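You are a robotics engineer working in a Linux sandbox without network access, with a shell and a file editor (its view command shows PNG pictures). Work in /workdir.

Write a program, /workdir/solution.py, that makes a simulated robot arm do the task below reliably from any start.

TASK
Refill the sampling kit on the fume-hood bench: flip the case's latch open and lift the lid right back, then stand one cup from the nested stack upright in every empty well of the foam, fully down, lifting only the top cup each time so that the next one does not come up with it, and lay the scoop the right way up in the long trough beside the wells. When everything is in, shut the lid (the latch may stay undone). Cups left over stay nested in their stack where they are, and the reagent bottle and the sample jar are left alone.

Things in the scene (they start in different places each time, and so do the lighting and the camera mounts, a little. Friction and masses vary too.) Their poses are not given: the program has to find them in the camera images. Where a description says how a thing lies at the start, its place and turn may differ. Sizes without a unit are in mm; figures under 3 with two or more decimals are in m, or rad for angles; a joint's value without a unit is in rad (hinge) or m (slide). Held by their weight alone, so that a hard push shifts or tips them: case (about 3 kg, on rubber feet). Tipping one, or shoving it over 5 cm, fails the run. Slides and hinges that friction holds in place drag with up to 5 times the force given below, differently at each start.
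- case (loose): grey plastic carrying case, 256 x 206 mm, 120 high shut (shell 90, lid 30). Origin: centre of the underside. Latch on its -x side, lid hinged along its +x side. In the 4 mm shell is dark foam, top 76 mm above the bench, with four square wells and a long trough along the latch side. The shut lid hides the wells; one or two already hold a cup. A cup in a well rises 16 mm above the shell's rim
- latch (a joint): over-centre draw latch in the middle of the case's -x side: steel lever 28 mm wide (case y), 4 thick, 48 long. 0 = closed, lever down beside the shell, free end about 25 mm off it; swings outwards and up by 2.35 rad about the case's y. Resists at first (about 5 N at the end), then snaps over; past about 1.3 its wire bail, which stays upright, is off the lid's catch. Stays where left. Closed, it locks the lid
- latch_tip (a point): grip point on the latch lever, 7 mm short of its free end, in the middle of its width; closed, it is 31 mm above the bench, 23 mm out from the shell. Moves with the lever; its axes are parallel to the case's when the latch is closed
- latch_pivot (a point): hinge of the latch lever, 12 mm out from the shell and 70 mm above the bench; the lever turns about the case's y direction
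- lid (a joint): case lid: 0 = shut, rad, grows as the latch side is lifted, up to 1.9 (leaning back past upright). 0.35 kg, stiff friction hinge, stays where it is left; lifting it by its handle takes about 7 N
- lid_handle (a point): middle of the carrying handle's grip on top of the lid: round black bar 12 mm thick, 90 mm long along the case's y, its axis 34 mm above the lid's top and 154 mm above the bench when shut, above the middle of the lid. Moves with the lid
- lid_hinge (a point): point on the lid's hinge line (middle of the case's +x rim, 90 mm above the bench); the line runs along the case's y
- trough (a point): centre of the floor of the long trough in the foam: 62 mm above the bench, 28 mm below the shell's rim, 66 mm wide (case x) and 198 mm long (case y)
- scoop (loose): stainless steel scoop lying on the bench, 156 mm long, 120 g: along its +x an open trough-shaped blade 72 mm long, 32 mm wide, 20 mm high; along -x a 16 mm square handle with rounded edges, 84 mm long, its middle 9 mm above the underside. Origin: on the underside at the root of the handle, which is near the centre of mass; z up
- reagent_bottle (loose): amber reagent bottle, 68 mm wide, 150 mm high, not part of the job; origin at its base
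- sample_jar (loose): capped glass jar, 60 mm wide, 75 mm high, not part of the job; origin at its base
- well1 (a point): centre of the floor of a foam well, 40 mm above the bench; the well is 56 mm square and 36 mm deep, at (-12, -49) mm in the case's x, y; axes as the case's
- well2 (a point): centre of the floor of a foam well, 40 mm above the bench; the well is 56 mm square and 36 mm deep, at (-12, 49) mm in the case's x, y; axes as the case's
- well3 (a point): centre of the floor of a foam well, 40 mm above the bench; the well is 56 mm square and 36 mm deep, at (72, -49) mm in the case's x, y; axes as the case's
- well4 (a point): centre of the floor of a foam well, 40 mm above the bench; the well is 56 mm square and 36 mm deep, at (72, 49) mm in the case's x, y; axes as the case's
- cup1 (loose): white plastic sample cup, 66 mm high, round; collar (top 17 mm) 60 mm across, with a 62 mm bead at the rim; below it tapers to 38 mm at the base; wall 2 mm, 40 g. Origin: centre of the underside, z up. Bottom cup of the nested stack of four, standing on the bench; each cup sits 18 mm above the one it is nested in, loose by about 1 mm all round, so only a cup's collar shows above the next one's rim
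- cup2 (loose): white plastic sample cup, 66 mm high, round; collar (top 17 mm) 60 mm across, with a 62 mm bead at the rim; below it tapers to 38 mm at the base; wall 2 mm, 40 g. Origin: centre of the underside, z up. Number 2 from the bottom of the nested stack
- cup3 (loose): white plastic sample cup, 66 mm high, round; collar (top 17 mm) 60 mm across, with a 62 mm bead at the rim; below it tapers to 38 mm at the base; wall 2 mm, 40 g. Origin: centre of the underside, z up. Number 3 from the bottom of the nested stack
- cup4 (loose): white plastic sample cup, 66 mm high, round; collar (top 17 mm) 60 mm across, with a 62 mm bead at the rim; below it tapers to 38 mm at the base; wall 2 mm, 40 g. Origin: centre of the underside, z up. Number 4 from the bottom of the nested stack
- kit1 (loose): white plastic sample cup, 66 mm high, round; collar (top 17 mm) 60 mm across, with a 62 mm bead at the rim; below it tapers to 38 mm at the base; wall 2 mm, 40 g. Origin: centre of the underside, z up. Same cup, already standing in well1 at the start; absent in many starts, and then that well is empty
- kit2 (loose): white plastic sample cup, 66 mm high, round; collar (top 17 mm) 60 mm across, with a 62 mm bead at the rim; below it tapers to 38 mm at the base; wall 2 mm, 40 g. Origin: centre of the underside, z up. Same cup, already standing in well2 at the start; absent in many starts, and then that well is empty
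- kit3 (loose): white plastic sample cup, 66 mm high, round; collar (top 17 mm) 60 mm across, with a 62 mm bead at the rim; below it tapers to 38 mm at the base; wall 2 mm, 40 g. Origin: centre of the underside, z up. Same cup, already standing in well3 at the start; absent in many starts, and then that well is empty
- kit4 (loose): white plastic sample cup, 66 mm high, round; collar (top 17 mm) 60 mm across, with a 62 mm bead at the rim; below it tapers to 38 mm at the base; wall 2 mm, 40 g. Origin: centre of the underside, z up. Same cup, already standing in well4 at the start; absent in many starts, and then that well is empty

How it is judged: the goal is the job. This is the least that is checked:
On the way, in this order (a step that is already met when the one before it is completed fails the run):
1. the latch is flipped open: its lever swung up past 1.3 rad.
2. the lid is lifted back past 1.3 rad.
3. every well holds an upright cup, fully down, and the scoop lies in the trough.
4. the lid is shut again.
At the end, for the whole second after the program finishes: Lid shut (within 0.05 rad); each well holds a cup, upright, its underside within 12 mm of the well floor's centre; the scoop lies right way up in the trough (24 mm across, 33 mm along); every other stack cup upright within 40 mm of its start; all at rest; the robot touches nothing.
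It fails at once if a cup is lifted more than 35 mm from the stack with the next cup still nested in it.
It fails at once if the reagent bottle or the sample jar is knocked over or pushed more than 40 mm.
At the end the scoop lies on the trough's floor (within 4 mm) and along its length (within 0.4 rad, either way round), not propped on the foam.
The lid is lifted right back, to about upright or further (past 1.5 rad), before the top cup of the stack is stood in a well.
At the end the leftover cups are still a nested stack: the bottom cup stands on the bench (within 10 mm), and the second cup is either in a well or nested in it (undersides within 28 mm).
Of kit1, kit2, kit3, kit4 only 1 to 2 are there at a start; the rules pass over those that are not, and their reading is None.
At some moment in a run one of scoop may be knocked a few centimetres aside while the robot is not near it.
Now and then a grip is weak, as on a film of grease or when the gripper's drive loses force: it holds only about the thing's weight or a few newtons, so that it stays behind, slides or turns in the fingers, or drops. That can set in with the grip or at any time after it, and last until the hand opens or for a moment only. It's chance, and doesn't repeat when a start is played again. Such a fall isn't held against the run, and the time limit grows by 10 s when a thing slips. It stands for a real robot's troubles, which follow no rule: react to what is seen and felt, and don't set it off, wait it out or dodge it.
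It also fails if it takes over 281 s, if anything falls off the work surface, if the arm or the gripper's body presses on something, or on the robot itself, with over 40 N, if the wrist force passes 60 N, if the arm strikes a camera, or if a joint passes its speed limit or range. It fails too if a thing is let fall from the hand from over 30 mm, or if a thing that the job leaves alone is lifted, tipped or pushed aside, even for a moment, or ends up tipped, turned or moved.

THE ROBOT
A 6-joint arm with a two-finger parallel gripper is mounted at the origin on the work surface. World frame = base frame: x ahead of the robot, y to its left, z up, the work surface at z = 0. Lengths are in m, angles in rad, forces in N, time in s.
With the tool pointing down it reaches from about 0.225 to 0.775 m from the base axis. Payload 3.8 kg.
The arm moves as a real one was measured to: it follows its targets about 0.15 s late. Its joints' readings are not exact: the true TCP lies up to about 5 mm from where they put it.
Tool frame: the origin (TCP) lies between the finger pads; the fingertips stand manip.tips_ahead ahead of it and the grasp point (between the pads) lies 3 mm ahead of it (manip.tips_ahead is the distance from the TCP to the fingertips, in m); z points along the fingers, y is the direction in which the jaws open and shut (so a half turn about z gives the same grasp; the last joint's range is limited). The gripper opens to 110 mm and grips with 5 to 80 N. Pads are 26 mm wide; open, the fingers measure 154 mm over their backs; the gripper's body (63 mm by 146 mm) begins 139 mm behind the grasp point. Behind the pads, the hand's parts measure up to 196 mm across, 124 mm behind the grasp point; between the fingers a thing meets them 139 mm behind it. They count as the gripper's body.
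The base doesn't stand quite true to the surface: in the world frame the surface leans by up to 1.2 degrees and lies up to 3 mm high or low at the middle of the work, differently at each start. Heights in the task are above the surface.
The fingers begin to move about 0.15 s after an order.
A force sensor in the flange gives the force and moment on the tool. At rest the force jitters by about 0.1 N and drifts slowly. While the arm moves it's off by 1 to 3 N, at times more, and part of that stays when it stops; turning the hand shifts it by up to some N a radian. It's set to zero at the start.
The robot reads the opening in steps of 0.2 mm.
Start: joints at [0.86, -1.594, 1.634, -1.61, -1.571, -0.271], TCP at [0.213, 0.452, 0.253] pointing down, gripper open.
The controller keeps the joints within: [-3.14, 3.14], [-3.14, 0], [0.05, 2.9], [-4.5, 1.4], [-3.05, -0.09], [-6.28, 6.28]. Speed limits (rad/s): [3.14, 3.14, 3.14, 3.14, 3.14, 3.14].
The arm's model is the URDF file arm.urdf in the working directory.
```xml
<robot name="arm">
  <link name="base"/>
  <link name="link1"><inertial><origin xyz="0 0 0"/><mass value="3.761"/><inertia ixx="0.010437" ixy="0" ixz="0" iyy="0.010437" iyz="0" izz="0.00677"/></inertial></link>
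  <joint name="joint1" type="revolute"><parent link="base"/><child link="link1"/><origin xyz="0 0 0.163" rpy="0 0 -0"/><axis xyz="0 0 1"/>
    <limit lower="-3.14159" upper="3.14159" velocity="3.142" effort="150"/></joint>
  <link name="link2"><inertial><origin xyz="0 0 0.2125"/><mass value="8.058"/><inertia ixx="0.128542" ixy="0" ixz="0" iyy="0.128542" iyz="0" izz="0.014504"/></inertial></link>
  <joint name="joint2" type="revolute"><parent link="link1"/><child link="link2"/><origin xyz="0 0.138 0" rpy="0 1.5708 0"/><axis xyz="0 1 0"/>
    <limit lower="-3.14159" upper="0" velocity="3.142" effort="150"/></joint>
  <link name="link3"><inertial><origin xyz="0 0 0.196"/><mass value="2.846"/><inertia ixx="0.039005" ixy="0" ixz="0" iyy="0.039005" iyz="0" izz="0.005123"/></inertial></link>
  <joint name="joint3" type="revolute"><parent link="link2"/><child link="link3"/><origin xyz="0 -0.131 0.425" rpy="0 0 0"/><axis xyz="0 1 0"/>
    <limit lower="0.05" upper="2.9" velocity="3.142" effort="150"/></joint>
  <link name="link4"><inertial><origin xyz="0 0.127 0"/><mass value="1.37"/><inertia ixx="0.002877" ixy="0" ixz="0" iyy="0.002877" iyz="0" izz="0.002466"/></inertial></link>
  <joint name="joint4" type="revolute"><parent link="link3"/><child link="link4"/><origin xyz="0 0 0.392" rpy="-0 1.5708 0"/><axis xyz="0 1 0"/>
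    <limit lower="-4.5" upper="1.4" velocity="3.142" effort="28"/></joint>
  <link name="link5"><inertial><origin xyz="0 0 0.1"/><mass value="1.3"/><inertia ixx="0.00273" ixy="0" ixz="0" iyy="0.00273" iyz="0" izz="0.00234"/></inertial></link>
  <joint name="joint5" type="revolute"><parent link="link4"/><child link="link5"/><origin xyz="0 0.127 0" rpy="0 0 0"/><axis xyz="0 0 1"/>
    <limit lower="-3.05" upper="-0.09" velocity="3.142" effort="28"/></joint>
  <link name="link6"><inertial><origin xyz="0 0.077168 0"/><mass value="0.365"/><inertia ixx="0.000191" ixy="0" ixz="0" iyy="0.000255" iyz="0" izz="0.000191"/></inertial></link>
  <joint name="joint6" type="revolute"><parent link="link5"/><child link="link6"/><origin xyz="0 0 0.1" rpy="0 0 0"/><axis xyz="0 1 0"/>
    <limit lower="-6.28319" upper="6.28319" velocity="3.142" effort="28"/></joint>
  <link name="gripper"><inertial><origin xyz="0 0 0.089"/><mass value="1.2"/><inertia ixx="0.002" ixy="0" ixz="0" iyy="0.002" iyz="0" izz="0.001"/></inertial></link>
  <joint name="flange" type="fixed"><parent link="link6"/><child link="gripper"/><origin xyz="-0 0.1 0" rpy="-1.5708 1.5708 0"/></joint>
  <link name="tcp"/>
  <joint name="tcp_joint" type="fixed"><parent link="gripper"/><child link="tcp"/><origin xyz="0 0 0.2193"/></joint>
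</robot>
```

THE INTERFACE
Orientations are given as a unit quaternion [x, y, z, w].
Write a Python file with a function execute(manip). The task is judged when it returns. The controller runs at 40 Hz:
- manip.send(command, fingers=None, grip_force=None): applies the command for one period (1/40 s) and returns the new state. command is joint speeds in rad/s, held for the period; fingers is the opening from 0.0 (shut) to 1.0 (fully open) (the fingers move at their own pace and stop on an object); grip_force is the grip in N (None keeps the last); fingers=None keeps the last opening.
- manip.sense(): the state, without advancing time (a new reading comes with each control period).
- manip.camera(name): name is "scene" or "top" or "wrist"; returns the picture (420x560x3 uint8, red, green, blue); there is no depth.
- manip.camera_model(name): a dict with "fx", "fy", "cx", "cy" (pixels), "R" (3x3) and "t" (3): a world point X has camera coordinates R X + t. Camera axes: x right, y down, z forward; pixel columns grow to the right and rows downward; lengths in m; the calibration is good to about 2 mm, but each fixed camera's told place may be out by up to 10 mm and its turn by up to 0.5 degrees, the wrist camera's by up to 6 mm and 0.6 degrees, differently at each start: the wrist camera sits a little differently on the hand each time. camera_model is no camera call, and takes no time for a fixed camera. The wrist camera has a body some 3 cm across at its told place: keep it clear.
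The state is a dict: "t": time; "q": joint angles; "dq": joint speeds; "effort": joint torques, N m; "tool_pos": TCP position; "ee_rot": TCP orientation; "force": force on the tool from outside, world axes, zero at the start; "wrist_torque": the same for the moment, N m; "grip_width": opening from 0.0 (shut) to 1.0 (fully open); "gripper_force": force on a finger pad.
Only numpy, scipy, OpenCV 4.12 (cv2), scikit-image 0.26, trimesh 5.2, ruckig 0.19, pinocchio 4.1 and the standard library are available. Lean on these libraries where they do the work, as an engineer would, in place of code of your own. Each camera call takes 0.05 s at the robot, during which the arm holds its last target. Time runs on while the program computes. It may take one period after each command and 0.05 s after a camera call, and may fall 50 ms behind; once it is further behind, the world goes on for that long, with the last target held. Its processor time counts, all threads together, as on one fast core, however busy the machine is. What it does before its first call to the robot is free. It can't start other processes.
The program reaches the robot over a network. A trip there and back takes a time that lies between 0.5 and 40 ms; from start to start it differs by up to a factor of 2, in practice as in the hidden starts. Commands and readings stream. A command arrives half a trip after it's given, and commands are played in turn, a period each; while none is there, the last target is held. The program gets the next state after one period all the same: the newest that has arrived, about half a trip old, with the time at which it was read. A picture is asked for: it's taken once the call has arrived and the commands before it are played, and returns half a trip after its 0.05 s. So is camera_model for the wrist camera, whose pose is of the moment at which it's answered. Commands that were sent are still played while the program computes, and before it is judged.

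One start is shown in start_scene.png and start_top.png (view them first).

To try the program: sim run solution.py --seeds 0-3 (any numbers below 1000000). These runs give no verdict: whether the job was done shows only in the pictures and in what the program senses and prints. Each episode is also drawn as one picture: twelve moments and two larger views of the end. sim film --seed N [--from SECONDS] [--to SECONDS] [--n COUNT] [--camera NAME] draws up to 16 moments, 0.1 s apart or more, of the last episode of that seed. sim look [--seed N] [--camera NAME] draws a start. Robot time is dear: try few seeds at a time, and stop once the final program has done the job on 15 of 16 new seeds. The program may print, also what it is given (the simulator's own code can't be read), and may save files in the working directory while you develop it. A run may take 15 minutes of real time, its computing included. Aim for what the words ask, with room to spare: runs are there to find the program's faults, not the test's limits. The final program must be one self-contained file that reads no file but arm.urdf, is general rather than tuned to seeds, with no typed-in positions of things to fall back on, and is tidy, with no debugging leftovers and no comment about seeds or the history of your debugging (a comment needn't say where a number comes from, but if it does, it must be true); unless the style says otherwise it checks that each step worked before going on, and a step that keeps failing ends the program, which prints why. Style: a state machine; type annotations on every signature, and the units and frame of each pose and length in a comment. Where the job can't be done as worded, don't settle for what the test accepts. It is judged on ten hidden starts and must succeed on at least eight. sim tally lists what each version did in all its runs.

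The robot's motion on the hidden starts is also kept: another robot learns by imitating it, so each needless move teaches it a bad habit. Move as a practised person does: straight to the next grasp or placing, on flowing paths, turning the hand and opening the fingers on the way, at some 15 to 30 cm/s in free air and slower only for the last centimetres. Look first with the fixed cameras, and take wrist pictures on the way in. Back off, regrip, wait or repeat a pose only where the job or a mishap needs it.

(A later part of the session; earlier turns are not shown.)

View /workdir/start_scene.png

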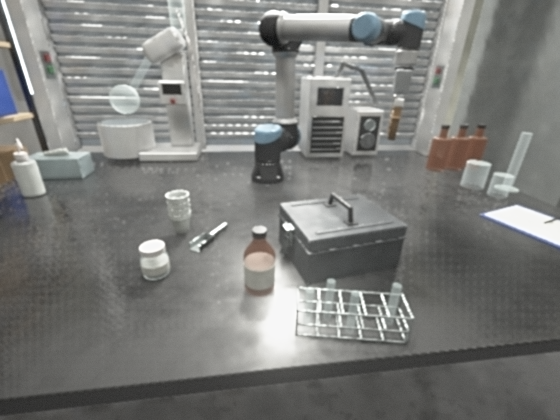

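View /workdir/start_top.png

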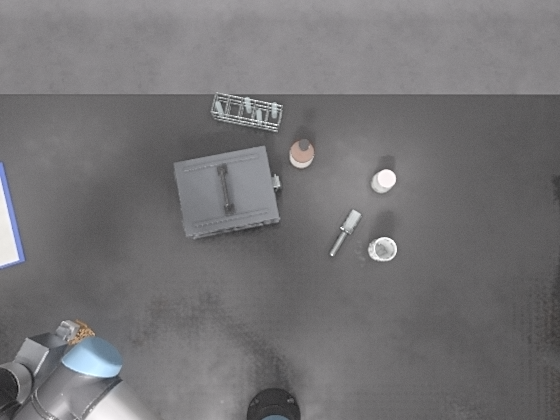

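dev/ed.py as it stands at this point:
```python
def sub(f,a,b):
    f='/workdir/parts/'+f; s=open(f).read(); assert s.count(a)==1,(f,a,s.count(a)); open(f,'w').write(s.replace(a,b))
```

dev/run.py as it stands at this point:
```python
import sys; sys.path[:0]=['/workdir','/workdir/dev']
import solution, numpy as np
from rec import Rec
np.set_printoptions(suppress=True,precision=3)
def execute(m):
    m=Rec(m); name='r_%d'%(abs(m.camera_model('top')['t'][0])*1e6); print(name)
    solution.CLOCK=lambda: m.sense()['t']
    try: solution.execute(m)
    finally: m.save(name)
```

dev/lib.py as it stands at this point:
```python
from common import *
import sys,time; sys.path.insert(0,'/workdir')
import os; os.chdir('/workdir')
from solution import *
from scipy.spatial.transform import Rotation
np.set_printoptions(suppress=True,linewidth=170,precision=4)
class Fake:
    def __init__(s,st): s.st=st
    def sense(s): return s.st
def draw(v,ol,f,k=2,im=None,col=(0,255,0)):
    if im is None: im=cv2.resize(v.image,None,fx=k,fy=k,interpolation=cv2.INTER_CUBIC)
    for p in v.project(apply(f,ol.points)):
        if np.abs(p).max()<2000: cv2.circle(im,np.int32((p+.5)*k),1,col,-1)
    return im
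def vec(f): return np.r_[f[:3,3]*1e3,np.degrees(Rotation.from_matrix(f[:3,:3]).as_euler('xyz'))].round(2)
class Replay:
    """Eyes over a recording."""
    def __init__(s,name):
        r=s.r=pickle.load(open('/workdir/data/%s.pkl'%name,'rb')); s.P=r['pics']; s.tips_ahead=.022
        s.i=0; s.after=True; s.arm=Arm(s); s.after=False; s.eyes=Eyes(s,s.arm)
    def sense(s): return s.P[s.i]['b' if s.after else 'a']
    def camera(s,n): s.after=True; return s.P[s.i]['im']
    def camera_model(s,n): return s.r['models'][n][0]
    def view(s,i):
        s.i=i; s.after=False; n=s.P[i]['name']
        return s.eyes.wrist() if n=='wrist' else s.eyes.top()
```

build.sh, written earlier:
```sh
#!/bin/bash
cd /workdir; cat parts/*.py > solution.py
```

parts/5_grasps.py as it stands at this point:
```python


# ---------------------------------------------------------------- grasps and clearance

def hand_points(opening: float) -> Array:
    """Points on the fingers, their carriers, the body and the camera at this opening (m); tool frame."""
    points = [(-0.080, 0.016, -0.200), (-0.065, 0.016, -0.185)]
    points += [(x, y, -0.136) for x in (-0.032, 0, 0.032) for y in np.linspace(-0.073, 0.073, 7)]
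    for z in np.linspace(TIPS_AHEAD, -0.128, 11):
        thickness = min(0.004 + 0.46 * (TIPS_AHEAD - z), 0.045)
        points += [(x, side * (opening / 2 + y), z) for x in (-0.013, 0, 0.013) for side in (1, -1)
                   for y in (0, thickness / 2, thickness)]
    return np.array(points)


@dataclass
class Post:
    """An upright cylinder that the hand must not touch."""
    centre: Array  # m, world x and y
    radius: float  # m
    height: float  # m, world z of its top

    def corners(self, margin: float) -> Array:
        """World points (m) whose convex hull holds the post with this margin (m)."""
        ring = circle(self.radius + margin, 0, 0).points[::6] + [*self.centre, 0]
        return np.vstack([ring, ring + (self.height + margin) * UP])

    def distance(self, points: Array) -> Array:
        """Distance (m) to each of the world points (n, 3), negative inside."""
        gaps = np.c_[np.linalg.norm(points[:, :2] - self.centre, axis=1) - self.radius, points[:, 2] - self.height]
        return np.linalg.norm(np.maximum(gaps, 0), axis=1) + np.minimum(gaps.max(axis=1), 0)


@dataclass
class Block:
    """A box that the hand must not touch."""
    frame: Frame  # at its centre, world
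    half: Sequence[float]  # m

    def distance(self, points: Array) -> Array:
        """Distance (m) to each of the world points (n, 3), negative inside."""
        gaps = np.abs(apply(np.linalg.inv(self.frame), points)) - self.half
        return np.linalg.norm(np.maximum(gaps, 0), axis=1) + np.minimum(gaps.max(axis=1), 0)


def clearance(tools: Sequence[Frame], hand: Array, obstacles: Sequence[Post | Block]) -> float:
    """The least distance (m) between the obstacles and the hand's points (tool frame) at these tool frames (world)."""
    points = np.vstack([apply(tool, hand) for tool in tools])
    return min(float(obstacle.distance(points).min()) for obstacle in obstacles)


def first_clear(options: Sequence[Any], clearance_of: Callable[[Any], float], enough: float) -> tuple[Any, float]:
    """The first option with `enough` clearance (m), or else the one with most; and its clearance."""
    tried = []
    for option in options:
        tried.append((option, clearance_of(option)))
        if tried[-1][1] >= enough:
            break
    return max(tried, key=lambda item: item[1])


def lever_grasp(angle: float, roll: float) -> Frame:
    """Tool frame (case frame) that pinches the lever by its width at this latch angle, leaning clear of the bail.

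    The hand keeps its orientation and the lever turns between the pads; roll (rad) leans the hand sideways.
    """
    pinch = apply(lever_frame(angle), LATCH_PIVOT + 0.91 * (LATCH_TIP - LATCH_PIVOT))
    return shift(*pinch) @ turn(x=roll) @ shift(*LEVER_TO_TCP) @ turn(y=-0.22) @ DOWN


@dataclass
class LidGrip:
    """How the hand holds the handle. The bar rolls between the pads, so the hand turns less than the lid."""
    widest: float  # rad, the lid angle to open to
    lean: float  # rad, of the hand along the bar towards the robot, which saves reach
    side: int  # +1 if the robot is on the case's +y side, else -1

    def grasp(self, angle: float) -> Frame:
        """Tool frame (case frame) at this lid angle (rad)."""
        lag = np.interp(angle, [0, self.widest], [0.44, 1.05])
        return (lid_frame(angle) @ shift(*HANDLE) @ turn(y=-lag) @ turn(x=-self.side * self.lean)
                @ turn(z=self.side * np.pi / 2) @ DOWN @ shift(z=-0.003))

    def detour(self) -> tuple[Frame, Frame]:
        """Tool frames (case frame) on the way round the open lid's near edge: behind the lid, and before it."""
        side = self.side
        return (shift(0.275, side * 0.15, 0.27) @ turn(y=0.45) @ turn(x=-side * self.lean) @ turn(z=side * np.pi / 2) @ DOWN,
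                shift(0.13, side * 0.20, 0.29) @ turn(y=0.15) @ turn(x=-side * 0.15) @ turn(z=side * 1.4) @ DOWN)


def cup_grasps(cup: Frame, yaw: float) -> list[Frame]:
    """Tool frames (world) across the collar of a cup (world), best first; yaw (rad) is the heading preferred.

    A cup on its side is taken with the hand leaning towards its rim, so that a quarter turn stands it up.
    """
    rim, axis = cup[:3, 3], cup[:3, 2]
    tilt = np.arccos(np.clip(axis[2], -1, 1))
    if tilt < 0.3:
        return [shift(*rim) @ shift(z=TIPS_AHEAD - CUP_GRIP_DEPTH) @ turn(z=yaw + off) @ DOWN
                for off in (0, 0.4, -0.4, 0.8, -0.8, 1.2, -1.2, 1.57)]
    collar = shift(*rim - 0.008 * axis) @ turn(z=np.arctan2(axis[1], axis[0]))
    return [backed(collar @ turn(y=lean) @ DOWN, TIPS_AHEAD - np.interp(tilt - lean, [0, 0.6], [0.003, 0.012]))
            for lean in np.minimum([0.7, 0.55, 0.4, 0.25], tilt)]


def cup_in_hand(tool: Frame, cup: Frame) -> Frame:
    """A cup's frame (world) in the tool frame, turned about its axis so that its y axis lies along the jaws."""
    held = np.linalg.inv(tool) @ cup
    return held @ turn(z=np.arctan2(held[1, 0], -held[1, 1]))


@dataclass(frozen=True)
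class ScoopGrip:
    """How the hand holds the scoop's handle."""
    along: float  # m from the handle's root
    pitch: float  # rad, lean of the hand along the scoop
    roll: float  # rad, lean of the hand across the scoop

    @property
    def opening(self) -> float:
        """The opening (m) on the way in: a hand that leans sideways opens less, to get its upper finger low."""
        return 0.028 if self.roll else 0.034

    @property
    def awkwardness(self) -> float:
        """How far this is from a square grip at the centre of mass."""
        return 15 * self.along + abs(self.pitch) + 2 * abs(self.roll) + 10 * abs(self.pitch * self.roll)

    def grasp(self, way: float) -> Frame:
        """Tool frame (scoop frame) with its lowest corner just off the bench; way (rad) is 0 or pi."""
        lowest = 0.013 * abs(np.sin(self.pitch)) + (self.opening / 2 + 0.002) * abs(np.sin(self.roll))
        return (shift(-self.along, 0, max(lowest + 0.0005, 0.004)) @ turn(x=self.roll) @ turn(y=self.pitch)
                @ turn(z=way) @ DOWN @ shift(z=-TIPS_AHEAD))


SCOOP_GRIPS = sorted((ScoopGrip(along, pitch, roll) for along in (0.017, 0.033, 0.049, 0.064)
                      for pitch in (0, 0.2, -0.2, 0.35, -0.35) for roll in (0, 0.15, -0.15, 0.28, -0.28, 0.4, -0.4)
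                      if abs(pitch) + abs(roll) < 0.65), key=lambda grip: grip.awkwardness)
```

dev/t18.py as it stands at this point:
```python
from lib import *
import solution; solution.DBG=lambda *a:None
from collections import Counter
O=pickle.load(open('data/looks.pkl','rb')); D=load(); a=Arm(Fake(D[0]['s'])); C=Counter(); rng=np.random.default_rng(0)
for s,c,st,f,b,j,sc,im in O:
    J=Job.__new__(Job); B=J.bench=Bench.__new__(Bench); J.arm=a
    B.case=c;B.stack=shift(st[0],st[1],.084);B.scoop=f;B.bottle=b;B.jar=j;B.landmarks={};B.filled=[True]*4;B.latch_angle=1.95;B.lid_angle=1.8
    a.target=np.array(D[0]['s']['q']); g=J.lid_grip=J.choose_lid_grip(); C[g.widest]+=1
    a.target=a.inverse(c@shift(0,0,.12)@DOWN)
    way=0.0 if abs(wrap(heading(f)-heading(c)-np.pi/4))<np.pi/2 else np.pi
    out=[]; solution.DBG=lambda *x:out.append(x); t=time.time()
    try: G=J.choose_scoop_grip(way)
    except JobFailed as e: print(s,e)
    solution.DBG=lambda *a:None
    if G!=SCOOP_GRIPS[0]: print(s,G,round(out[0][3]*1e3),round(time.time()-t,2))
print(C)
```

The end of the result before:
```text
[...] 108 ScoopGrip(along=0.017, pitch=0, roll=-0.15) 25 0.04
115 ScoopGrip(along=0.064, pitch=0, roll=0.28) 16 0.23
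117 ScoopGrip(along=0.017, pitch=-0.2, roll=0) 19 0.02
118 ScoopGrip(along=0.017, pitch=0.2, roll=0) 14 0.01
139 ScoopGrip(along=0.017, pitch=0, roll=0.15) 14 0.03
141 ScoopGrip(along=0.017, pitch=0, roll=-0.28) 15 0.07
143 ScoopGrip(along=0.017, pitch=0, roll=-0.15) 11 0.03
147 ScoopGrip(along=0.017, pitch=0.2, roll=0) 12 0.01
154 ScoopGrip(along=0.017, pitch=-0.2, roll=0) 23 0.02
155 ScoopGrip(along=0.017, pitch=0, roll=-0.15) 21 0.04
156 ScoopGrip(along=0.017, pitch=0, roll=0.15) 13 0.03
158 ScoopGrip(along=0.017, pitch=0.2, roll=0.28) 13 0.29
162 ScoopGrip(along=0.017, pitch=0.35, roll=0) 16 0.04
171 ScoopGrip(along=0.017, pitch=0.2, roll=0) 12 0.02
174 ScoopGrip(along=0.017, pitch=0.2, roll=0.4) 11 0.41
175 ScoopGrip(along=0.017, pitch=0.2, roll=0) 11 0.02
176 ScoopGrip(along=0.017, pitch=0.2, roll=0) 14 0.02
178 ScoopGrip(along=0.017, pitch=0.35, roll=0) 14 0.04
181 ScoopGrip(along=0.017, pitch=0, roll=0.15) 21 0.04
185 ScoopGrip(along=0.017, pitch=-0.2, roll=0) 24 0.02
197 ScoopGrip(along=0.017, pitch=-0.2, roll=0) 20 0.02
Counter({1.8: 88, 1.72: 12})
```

```bash
cd /workdir/dev; python3 - <<'E'
from ed import sub
sub('5_grasps.py','(0.017, 0.033, 0.049, 0.064)','(0.018, 0.033, 0.048, 0.062)')
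sub('5_grasps.py','''        return (shift(-self.along, 0, max(lowest + 0.0005, 0.004)) @ turn(x=self.roll)''','''        along = self.along + 0.015 * max(self.pitch, 0)  # leaning over the blade, the fingers must miss its walls
        return (shift(-along, 0, max(lowest + 0.0005, 0.004)) @ turn(x=self.roll)''')
s=open('t18.py').read()
s=s.replace("    way=0.0","""    while 1:
        an=rng.uniform(0,7); f2=shift(.06*np.cos(an),.06*np.sin(an))@f@turn(z=rng.uniform(-.7,.7)); P=apply(f2,[[x,y*(2 if x>0 else 1),.01] for x in np.linspace(-.084,.072,20) for y in(-.008,.008)])
        if min(o.distance(P).min() for o in B.obstacles(np.zeros(3)))>.003: break
    f=B.scoop=f2
    way=0.0""").replace("for s,c,st,f,b,j,sc,im in O:","for s,c,st,f,b,j,sc,im in O*2:").replace("if G!=SCOOP_GRIPS[0]:","if out[0][3]<.01:")
open('t19.py','w').write(s)
E
../build.sh; python3 t19.py; cd ..;  sim run dev/run.py --seeds 129,176,174,115 2>&1 | grep -v -e next -e 'case fit' -e 'rim fit' -e 'let go' -e room
```

```text
111 ScoopGrip(along=0.018, pitch=0.2, roll=0.4) 6 0.49
115 ScoopGrip(along=0.018, pitch=0.2, roll=0.4) 7 0.48
197 ScoopGrip(along=0.018, pitch=0, roll=-0.4) 0 0.48
Counter({1.8: 176, 1.72: 24})
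seed 129: ran (18.62 s, 0.26 s of it while the program computed)
  peaks (forces smoothed over 0.04 s; joint_speed as a share of its limit): {'wrist_N': 10.84, 'joint_speed': 0.24}
  printed:
    r_21696
      0.21 LidGrip(widest=1.8, lean=0.25, side=1)
      0.21 latch roll -0.42 0.015
      2.38 the case [ 5.04  -5.775  6.102]
      3.53 the latch [-0.808 -0.944 -0.123]
      4.56 grip the latch 33.37 [ 7.889 -1.769  6.255]
    UNLATCH: the latch slipped
      6.89 latch [0.02 0.02 0.03 0.03 0.01 0.18 0.33 0.46 0.55 0.55 0.5  0.39 0.2  0.2 ]
      6.89 latch roll -0.42 0.013
      8.17 grip the latch 25.193 [6.956 1.958 1.864]
    UNLATCH: the latch slipped
      9.99 latch [0.02 0.04 0.1  0.08 0.16 0.01 0.18 0.38 0.4  0.48 0.54 0.64 0.38 0.25]
     10.04 latch roll -0.42 0.013
     11.29 grip the latch 24.31 [-3.796 -0.512  1.086]
    UNLATCH: the fingers closed to 24 mm on the latch
     12.89 latch [0.02 0.01 0.11 0.09 0.14 0.01 0.16 0.18 0.38 0.55 0.46 0.55 0.34 0.35
     0.24 0.09]
     12.89 latch roll -0.42 0.013
     14.19 grip the latch 24.53 [ 0.593 -0.06   2.747]
    UNLATCH: the fingers closed to 25 mm on the latch
     15.85 latch [0.01 0.01 0.12 0.06 0.18 0.22 0.36 0.47 0.5  0.55 0.59 0.55 0.29 0.12]
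     15.85 latch roll -0.42 0.013
     17.12 grip the latch 24.31 [-4.884 -0.688  1.976]
    UNLATCH: the fingers closed to 24 mm on the latch
    Stopped: UNLATCH failed 5 times, the last because the fingers closed to 24 mm on the latch
seed 176: ran (49.43 s, 0.41 s of it while the program computed)
  peaks (forces smoothed over 0.04 s; joint_speed as a share of its limit): {'wrist_N': 23.28, 'joint_speed': 0.6}
  printed:
    r_43505
      0.28 LidGrip(widest=1.8, lean=0.25, side=1)
      0.28 latch roll -0.3 0.016
      2.31 the case [-1.875  5.602 -0.269]
      3.43 the latch [-0.873 -0.906 -0.088]
      4.48 grip the latch 30.939 [3.738 0.265 2.024]
      7.44 the lid [0.046 0.925 0.976]
      8.52 grip the lid's handle 9.061 [-1.529  2.293  3.165]
     10.64 swing [ 5.  3. 13. 11. 12. 12. 16. 17. 17. 17. 15.] [3.145 1.31  4.429]
     14.54 the cup [ 0.554  0.564 10.879]
     15.49 wells [ 0.684 -0.125 -0.17  -0.089]
     15.79 grip the cup 58.564 [0.122 0.516 0.478]
     15.84 depth 8.916 0.667
     18.30 the well [ 1.682 10.764  0.44 ]
     19.77 cup in well 0.733 [-2.521 -0.741  1.31 ]
     22.12 the cup [ 1.309 -0.132  1.99 ]
     23.40 grip the cup 57.459 [-0.725  0.801  0.349]
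     23.46 depth 8.663 0.576
     25.98 the well [ 0.006 -3.99   0.089]
     27.23 cup in well 0.798 [-1.251  0.401  2.479]
     29.46 the cup [ 0.116 -0.9   -0.531]
     30.44 scoop top 1.103 [-45.993  40.181   4.098]
     30.74 grip the cup 58.343 [-0.344  0.672  1.073]
     30.79 depth 8.001 0.661
     33.24 the well [-0.89   0.962 -0.142]
     34.49 cup in well 0.767 [-1.987 -0.39   1.789]
     34.55 scoop top 0.527 [-43.031 -21.816   0.661]
     34.67 scoop grasp ScoopGrip(along=0.018, pitch=0, roll=-0.4) 0.0 0.01
     36.42 scoop fit 0.66 [ 0.518 -0.039  0.003]
     36.42 the scoop [-0.278 -5.081  0.489]
     37.69 grip the scoop 14.586 [-0.361  0.062  3.314]
     40.39 touch [-0.826 -6.958 14.913] 0.005
     40.69 scoop in trough 0.419 [2.968 5.126 0.024]
     44.24 grip the lid's handle 9.061 [-1.148 -1.59   2.413]
     46.84 swing [11.  9. 10. 11. 10. 10. 10.  9.  8.  8.  8.] [-2.69   3.96   8.887]
     48.07 lid 0.0 0.01 [0.77 0.5  0.51 0.48 0.11]
    The kit is refilled and its lid is shut.
seed 174: ran (40.28 s, 0.38 s of it while the program computed)
  peaks (forces smoothed over 0.04 s; joint_speed as a share of its limit): {'wrist_N': 26.57, 'joint_speed': 0.7}
  printed:
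    r_9970
      0.25 LidGrip(widest=1.8, lean=0.25, side=1)
      0.25 latch roll 0 0.116
      2.04 the case [ 4.906 10.268 -1.212]
      3.19 the latch [-0.661 -3.268 -0.299]
      4.27 grip the latch 25.635 [-4.991 -0.933  3.583]
      7.25 the lid [-0.733 -1.379  0.366]
      8.32 grip the lid's handle 9.061 [-0.199  9.     2.852]
     10.43 swing [ 1.  6. 14. 14. 11. 10. 10. 10. 11. 11. 12.] [1.947 1.879 3.046]
     13.97 the cup [ 0.559 -9.324  9.768]
     14.95 wells [-0.266 -0.246  0.605  0.588]
     15.25 grip the cup 57.901 [-0.667  0.594  0.784]
     15.31 depth 9.508 0.717
     17.43 the well [ 4.199  2.096 -0.178]
     18.86 cup in well 0.822 [-0.275 -0.612  1.029]
     20.86 the cup [ 1.666 -0.916  1.08 ]
     21.82 scoop top 0.763 [-1.447 -7.09   4.66 ]
     22.12 grip the cup 57.238 [0.432 1.227 0.068]
     22.17 depth 9.573 0.793
     24.29 the well [0.039 1.947 2.492]
     25.73 cup in well 0.779 [-1.748  2.173  0.37 ]
     25.77 scoop top 0.812 [ 1.732  1.301 -0.033]
     25.90 scoop grasp ScoopGrip(along=0.062, pitch=-0.35, roll=0.15) 3.142 0.013
     27.77 scoop fit 0.548 [ 0.56  -0.019  0.003]
     27.77 the scoop [-1.564 -2.542  0.001]
     29.02 grip the scoop 13.481 [ 0.011 -0.124  0.166]
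     31.65 scoop in trough 0.485 [-0.363 -0.473 -0.45 ]
     35.08 grip the lid's handle 9.061 [-1.624 -0.772  1.886]
     37.75 swing [ 8.  8.  9.  9.  8.  9. 11.  4.  5.  5.  6.] [-3.811  2.955  9.892]
     38.98 lid 0.0 0.01 [0.71 0.71 0.34 0.22 0.05]
    The kit is refilled and its lid is shut.
seed 115: ran (47.88 s, 0.23 s of it while the program computed)
  peaks (forces smoothed over 0.04 s; joint_speed as a share of its limit): {'wrist_N': 25.53, 'joint_speed': 0.64}
  printed:
    r_384
      0.23 LidGrip(widest=1.8, lean=0.25, side=1)
      0.23 latch roll 0 0.099
      2.21 the case [5.623 0.734 2.268]
      3.36 the latch [-2.234 -2.491 -0.022]
      4.41 grip the latch 25.414 [-0.754 -0.342  0.806]
      7.38 the lid [ 0.814  0.919 -0.583]
      8.48 grip the lid's handle 9.061 [ 0.81  -2.724 -1.985]
     10.58 swing [ 2.  6. 15. 17. 15. 13. 12. 12. 11. 10.  6.] [ 2.093 -0.742  3.875]
     14.24 the cup [ 6.056 -8.899  5.965]
     15.22 wells [-0.17  -0.049  0.636 -0.032]
     15.52 grip the cup 57.459 [ 0.207 -0.006 -0.19 ]
     15.57 depth 9.287 0.735
    PLACE_CUP: the grip on the cup faded
     16.49 grip the cup 56.796 [-0.157  0.349  0.975]
     18.57 the well [2.388 1.076 1.823]
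     20.02 cup in well 0.811 [-2.536 -0.144  2.155]
     21.95 the cup [ 0.884 -0.338  1.166]
     23.23 grip the cup 56.575 [-0.058  0.866  0.163]
     23.27 depth 8.938 0.793
     25.46 the well [-0.076  0.646 -0.217]
     26.88 cup in well 0.833 [-2.058  1.138  3.95 ]
     28.91 the cup [-0.506 -0.537 -1.138]
     29.86 scoop top 1.15 [-41.995  -9.315   3.244]
     30.16 grip the cup 56.796 [-0.105 -0.011  0.496]
     30.22 depth 9.367 0.825
     32.29 the well [-1.566  0.42   1.165]
     33.57 cup in well 0.844 [-0.646  0.089  0.909]
     33.62 scoop top 1.127 [-2.283  1.533 -0.028]
     33.62 scoop grasp ScoopGrip(along=0.018, pitch=0, roll=0.15) 3.142 0.017
     35.15 scoop fit 0.403 [ 0.495 -0.145  0.005]
     35.15 the scoop [-3.017  0.873 -0.027]
     36.40 grip the scoop 12.818 [-0.237  0.61   1.599]
     39.05 scoop in trough 0.617 [-0.084 -1.123  0.515]
     42.58 grip the lid's handle 7.735 [-1.809 -0.833  1.894]
     45.27 swing [12.  9.  9.  8.  8.  9.  7.  5.  6.  7.  7.] [-1.708  3.598  8.494]
     46.52 lid 0.0 -0.012 [0.64 0.47 0.44 0.2  0.13]
    The kit is refilled and its lid is shut.
seed 115 drawn, picture: /workdir/pics/film_48_115.png
seed 129 drawn, picture: /workdir/pics/film_48_129.png
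seed 174 drawn, picture: /workdir/pics/film_48_174.png
seed 176 drawn, picture: /workdir/pics/film_48_176.png
4 run
```

```bash
cd /workdir/dev; cat > t20.py <<'E'
from lib import *
import matplotlib; matplotlib.use('Agg')
E
cat > t20.py <<'E'
from lib import *
R=Replay('r_384'); L=R.r['log']
for cmd,f,s in L:
    if 15.35<s['t']<16.0: print(round(s['t'],2),s['tool_pos'][2].round(4),round(s['grip_width']*110,1),round(s['gripper_force'],1))
o=[p['im'] for p in R.P if 35<p['b']['t']<40]
R2=Replay('r_43505'); o+=[p['im'] for p in R2.P if 36<p['b']['t']<41]
sheet(o,4,'pics/a.png')
P=np.array([l[2]['tool_pos'] for l in L]); t=np.array([l[2]['t'] for l in L]); v=np.linalg.norm(np.diff(P,axis=0),axis=1)/np.diff(t)
im=np.full((420,2240,3),255,np.uint8); X=lambda t:np.int32(t*47)
cv2.polylines(im,[np.c_[X(t[1:]),np.int32(400-v*1200)]],False,(0,0,255)); cv2.polylines(im,[np.c_[X(t),np.int32(400-np.array([l[2]['grip_width'] for l in L])*110)]],False,(0,160,0))
for p in R.P: cv2.line(im,(X(p['b']['t']),405),(X(p['b']['t']),420),(255,0,0))
for k in(.1,.2,.3): cv2.line(im,(0,int(400-k*1200)),(2240,int(400-k*1200)),(200,200,200))
cv2.imwrite('pics/a.png',np.vstack([cv2.imread('pics/a.png'),im[:,:,::-1]]))
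E
python3 t20.py
```

View /workdir/pics/a.png

```text
15.37 0.1377 78.0 0.0
15.39 0.1376 74.9 0.0
15.42 0.1376 69.0 0.0
15.44 0.1376 61.0 0.2
15.47 0.1376 57.5 12.0
15.49 0.1376 57.5 12.0
15.52 0.1376 57.5 12.0
15.59 0.1376 57.5 12.0
15.62 0.1376 57.5 12.0
15.64 0.1376 57.0 8.7
15.67 0.1376 58.3 3.5
15.69 0.1376 59.0 1.9
15.72 0.1377 59.0 1.5
15.74 0.1378 59.0 1.3
15.77 0.1379 59.0 1.3
15.79 0.138 59.0 1.3
15.82 0.1381 59.0 1.3
15.84 0.1381 59.0 1.3
15.87 0.1382 59.0 1.3
15.89 0.1382 59.0 1.3
15.92 0.1382 59.0 1.3
15.94 0.1382 59.0 1.3
15.97 0.1382 59.0 1.3
15.99 0.1382 59.0 1.3
```

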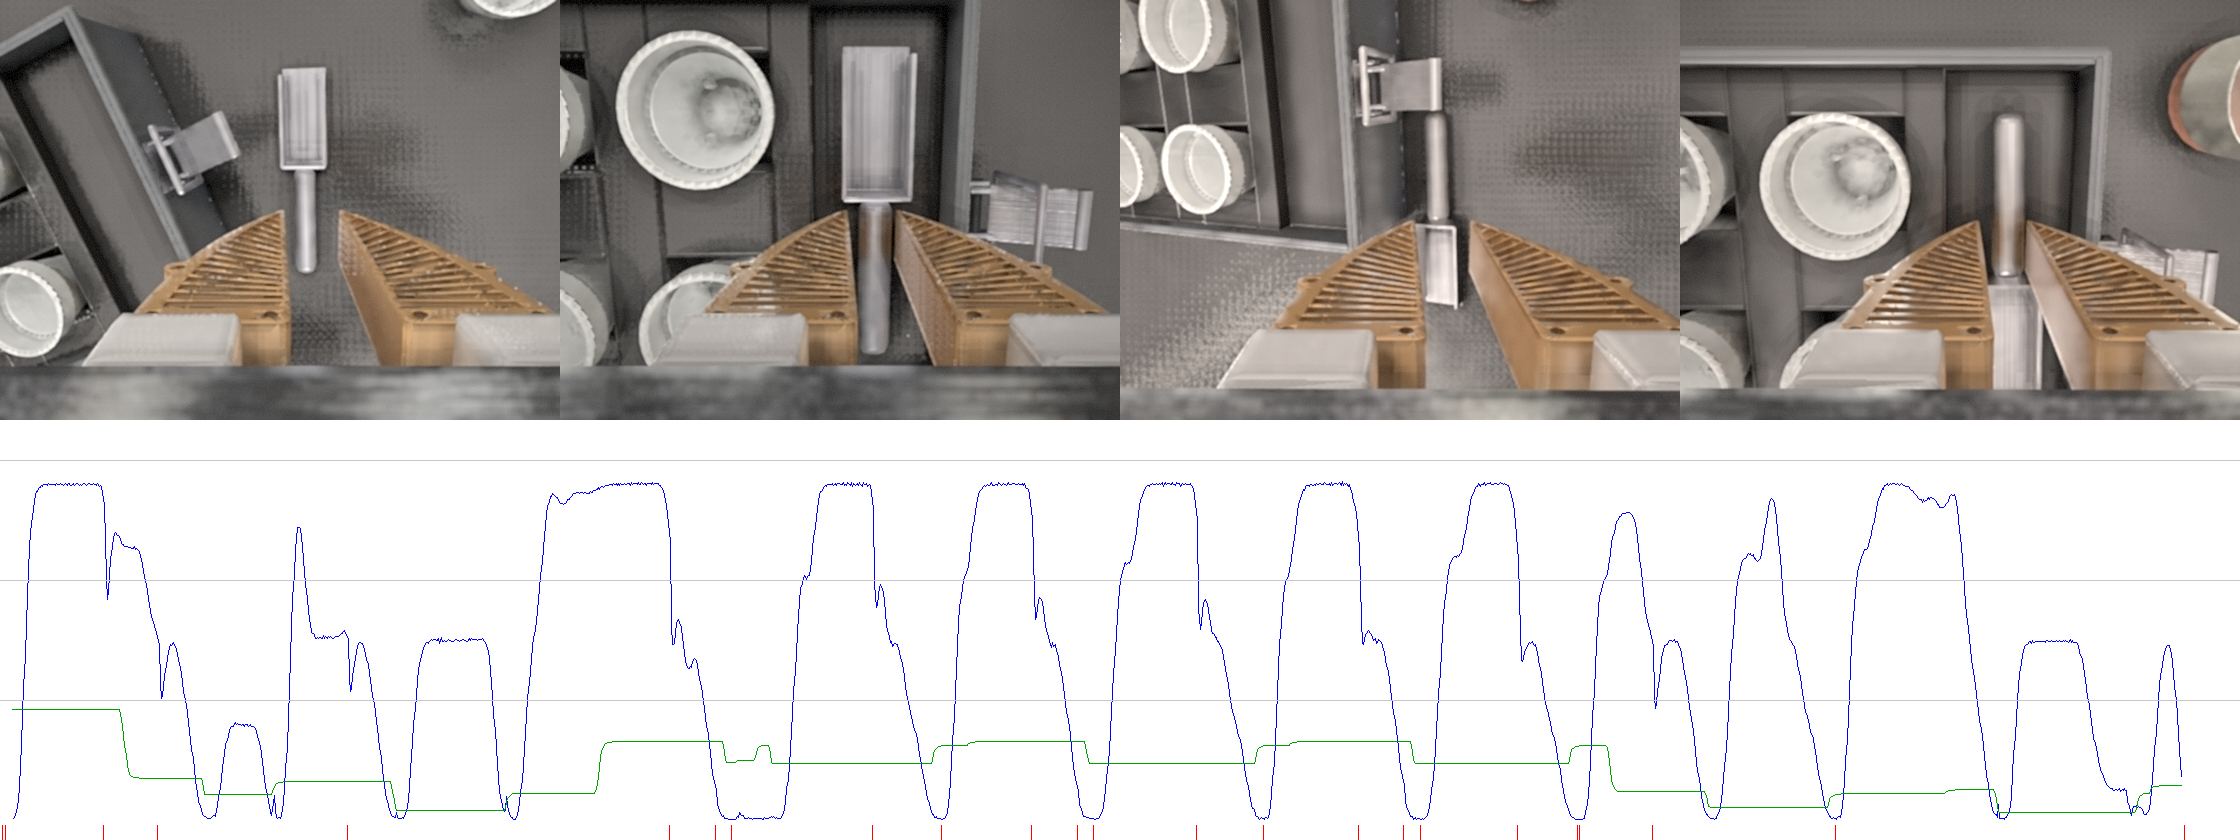

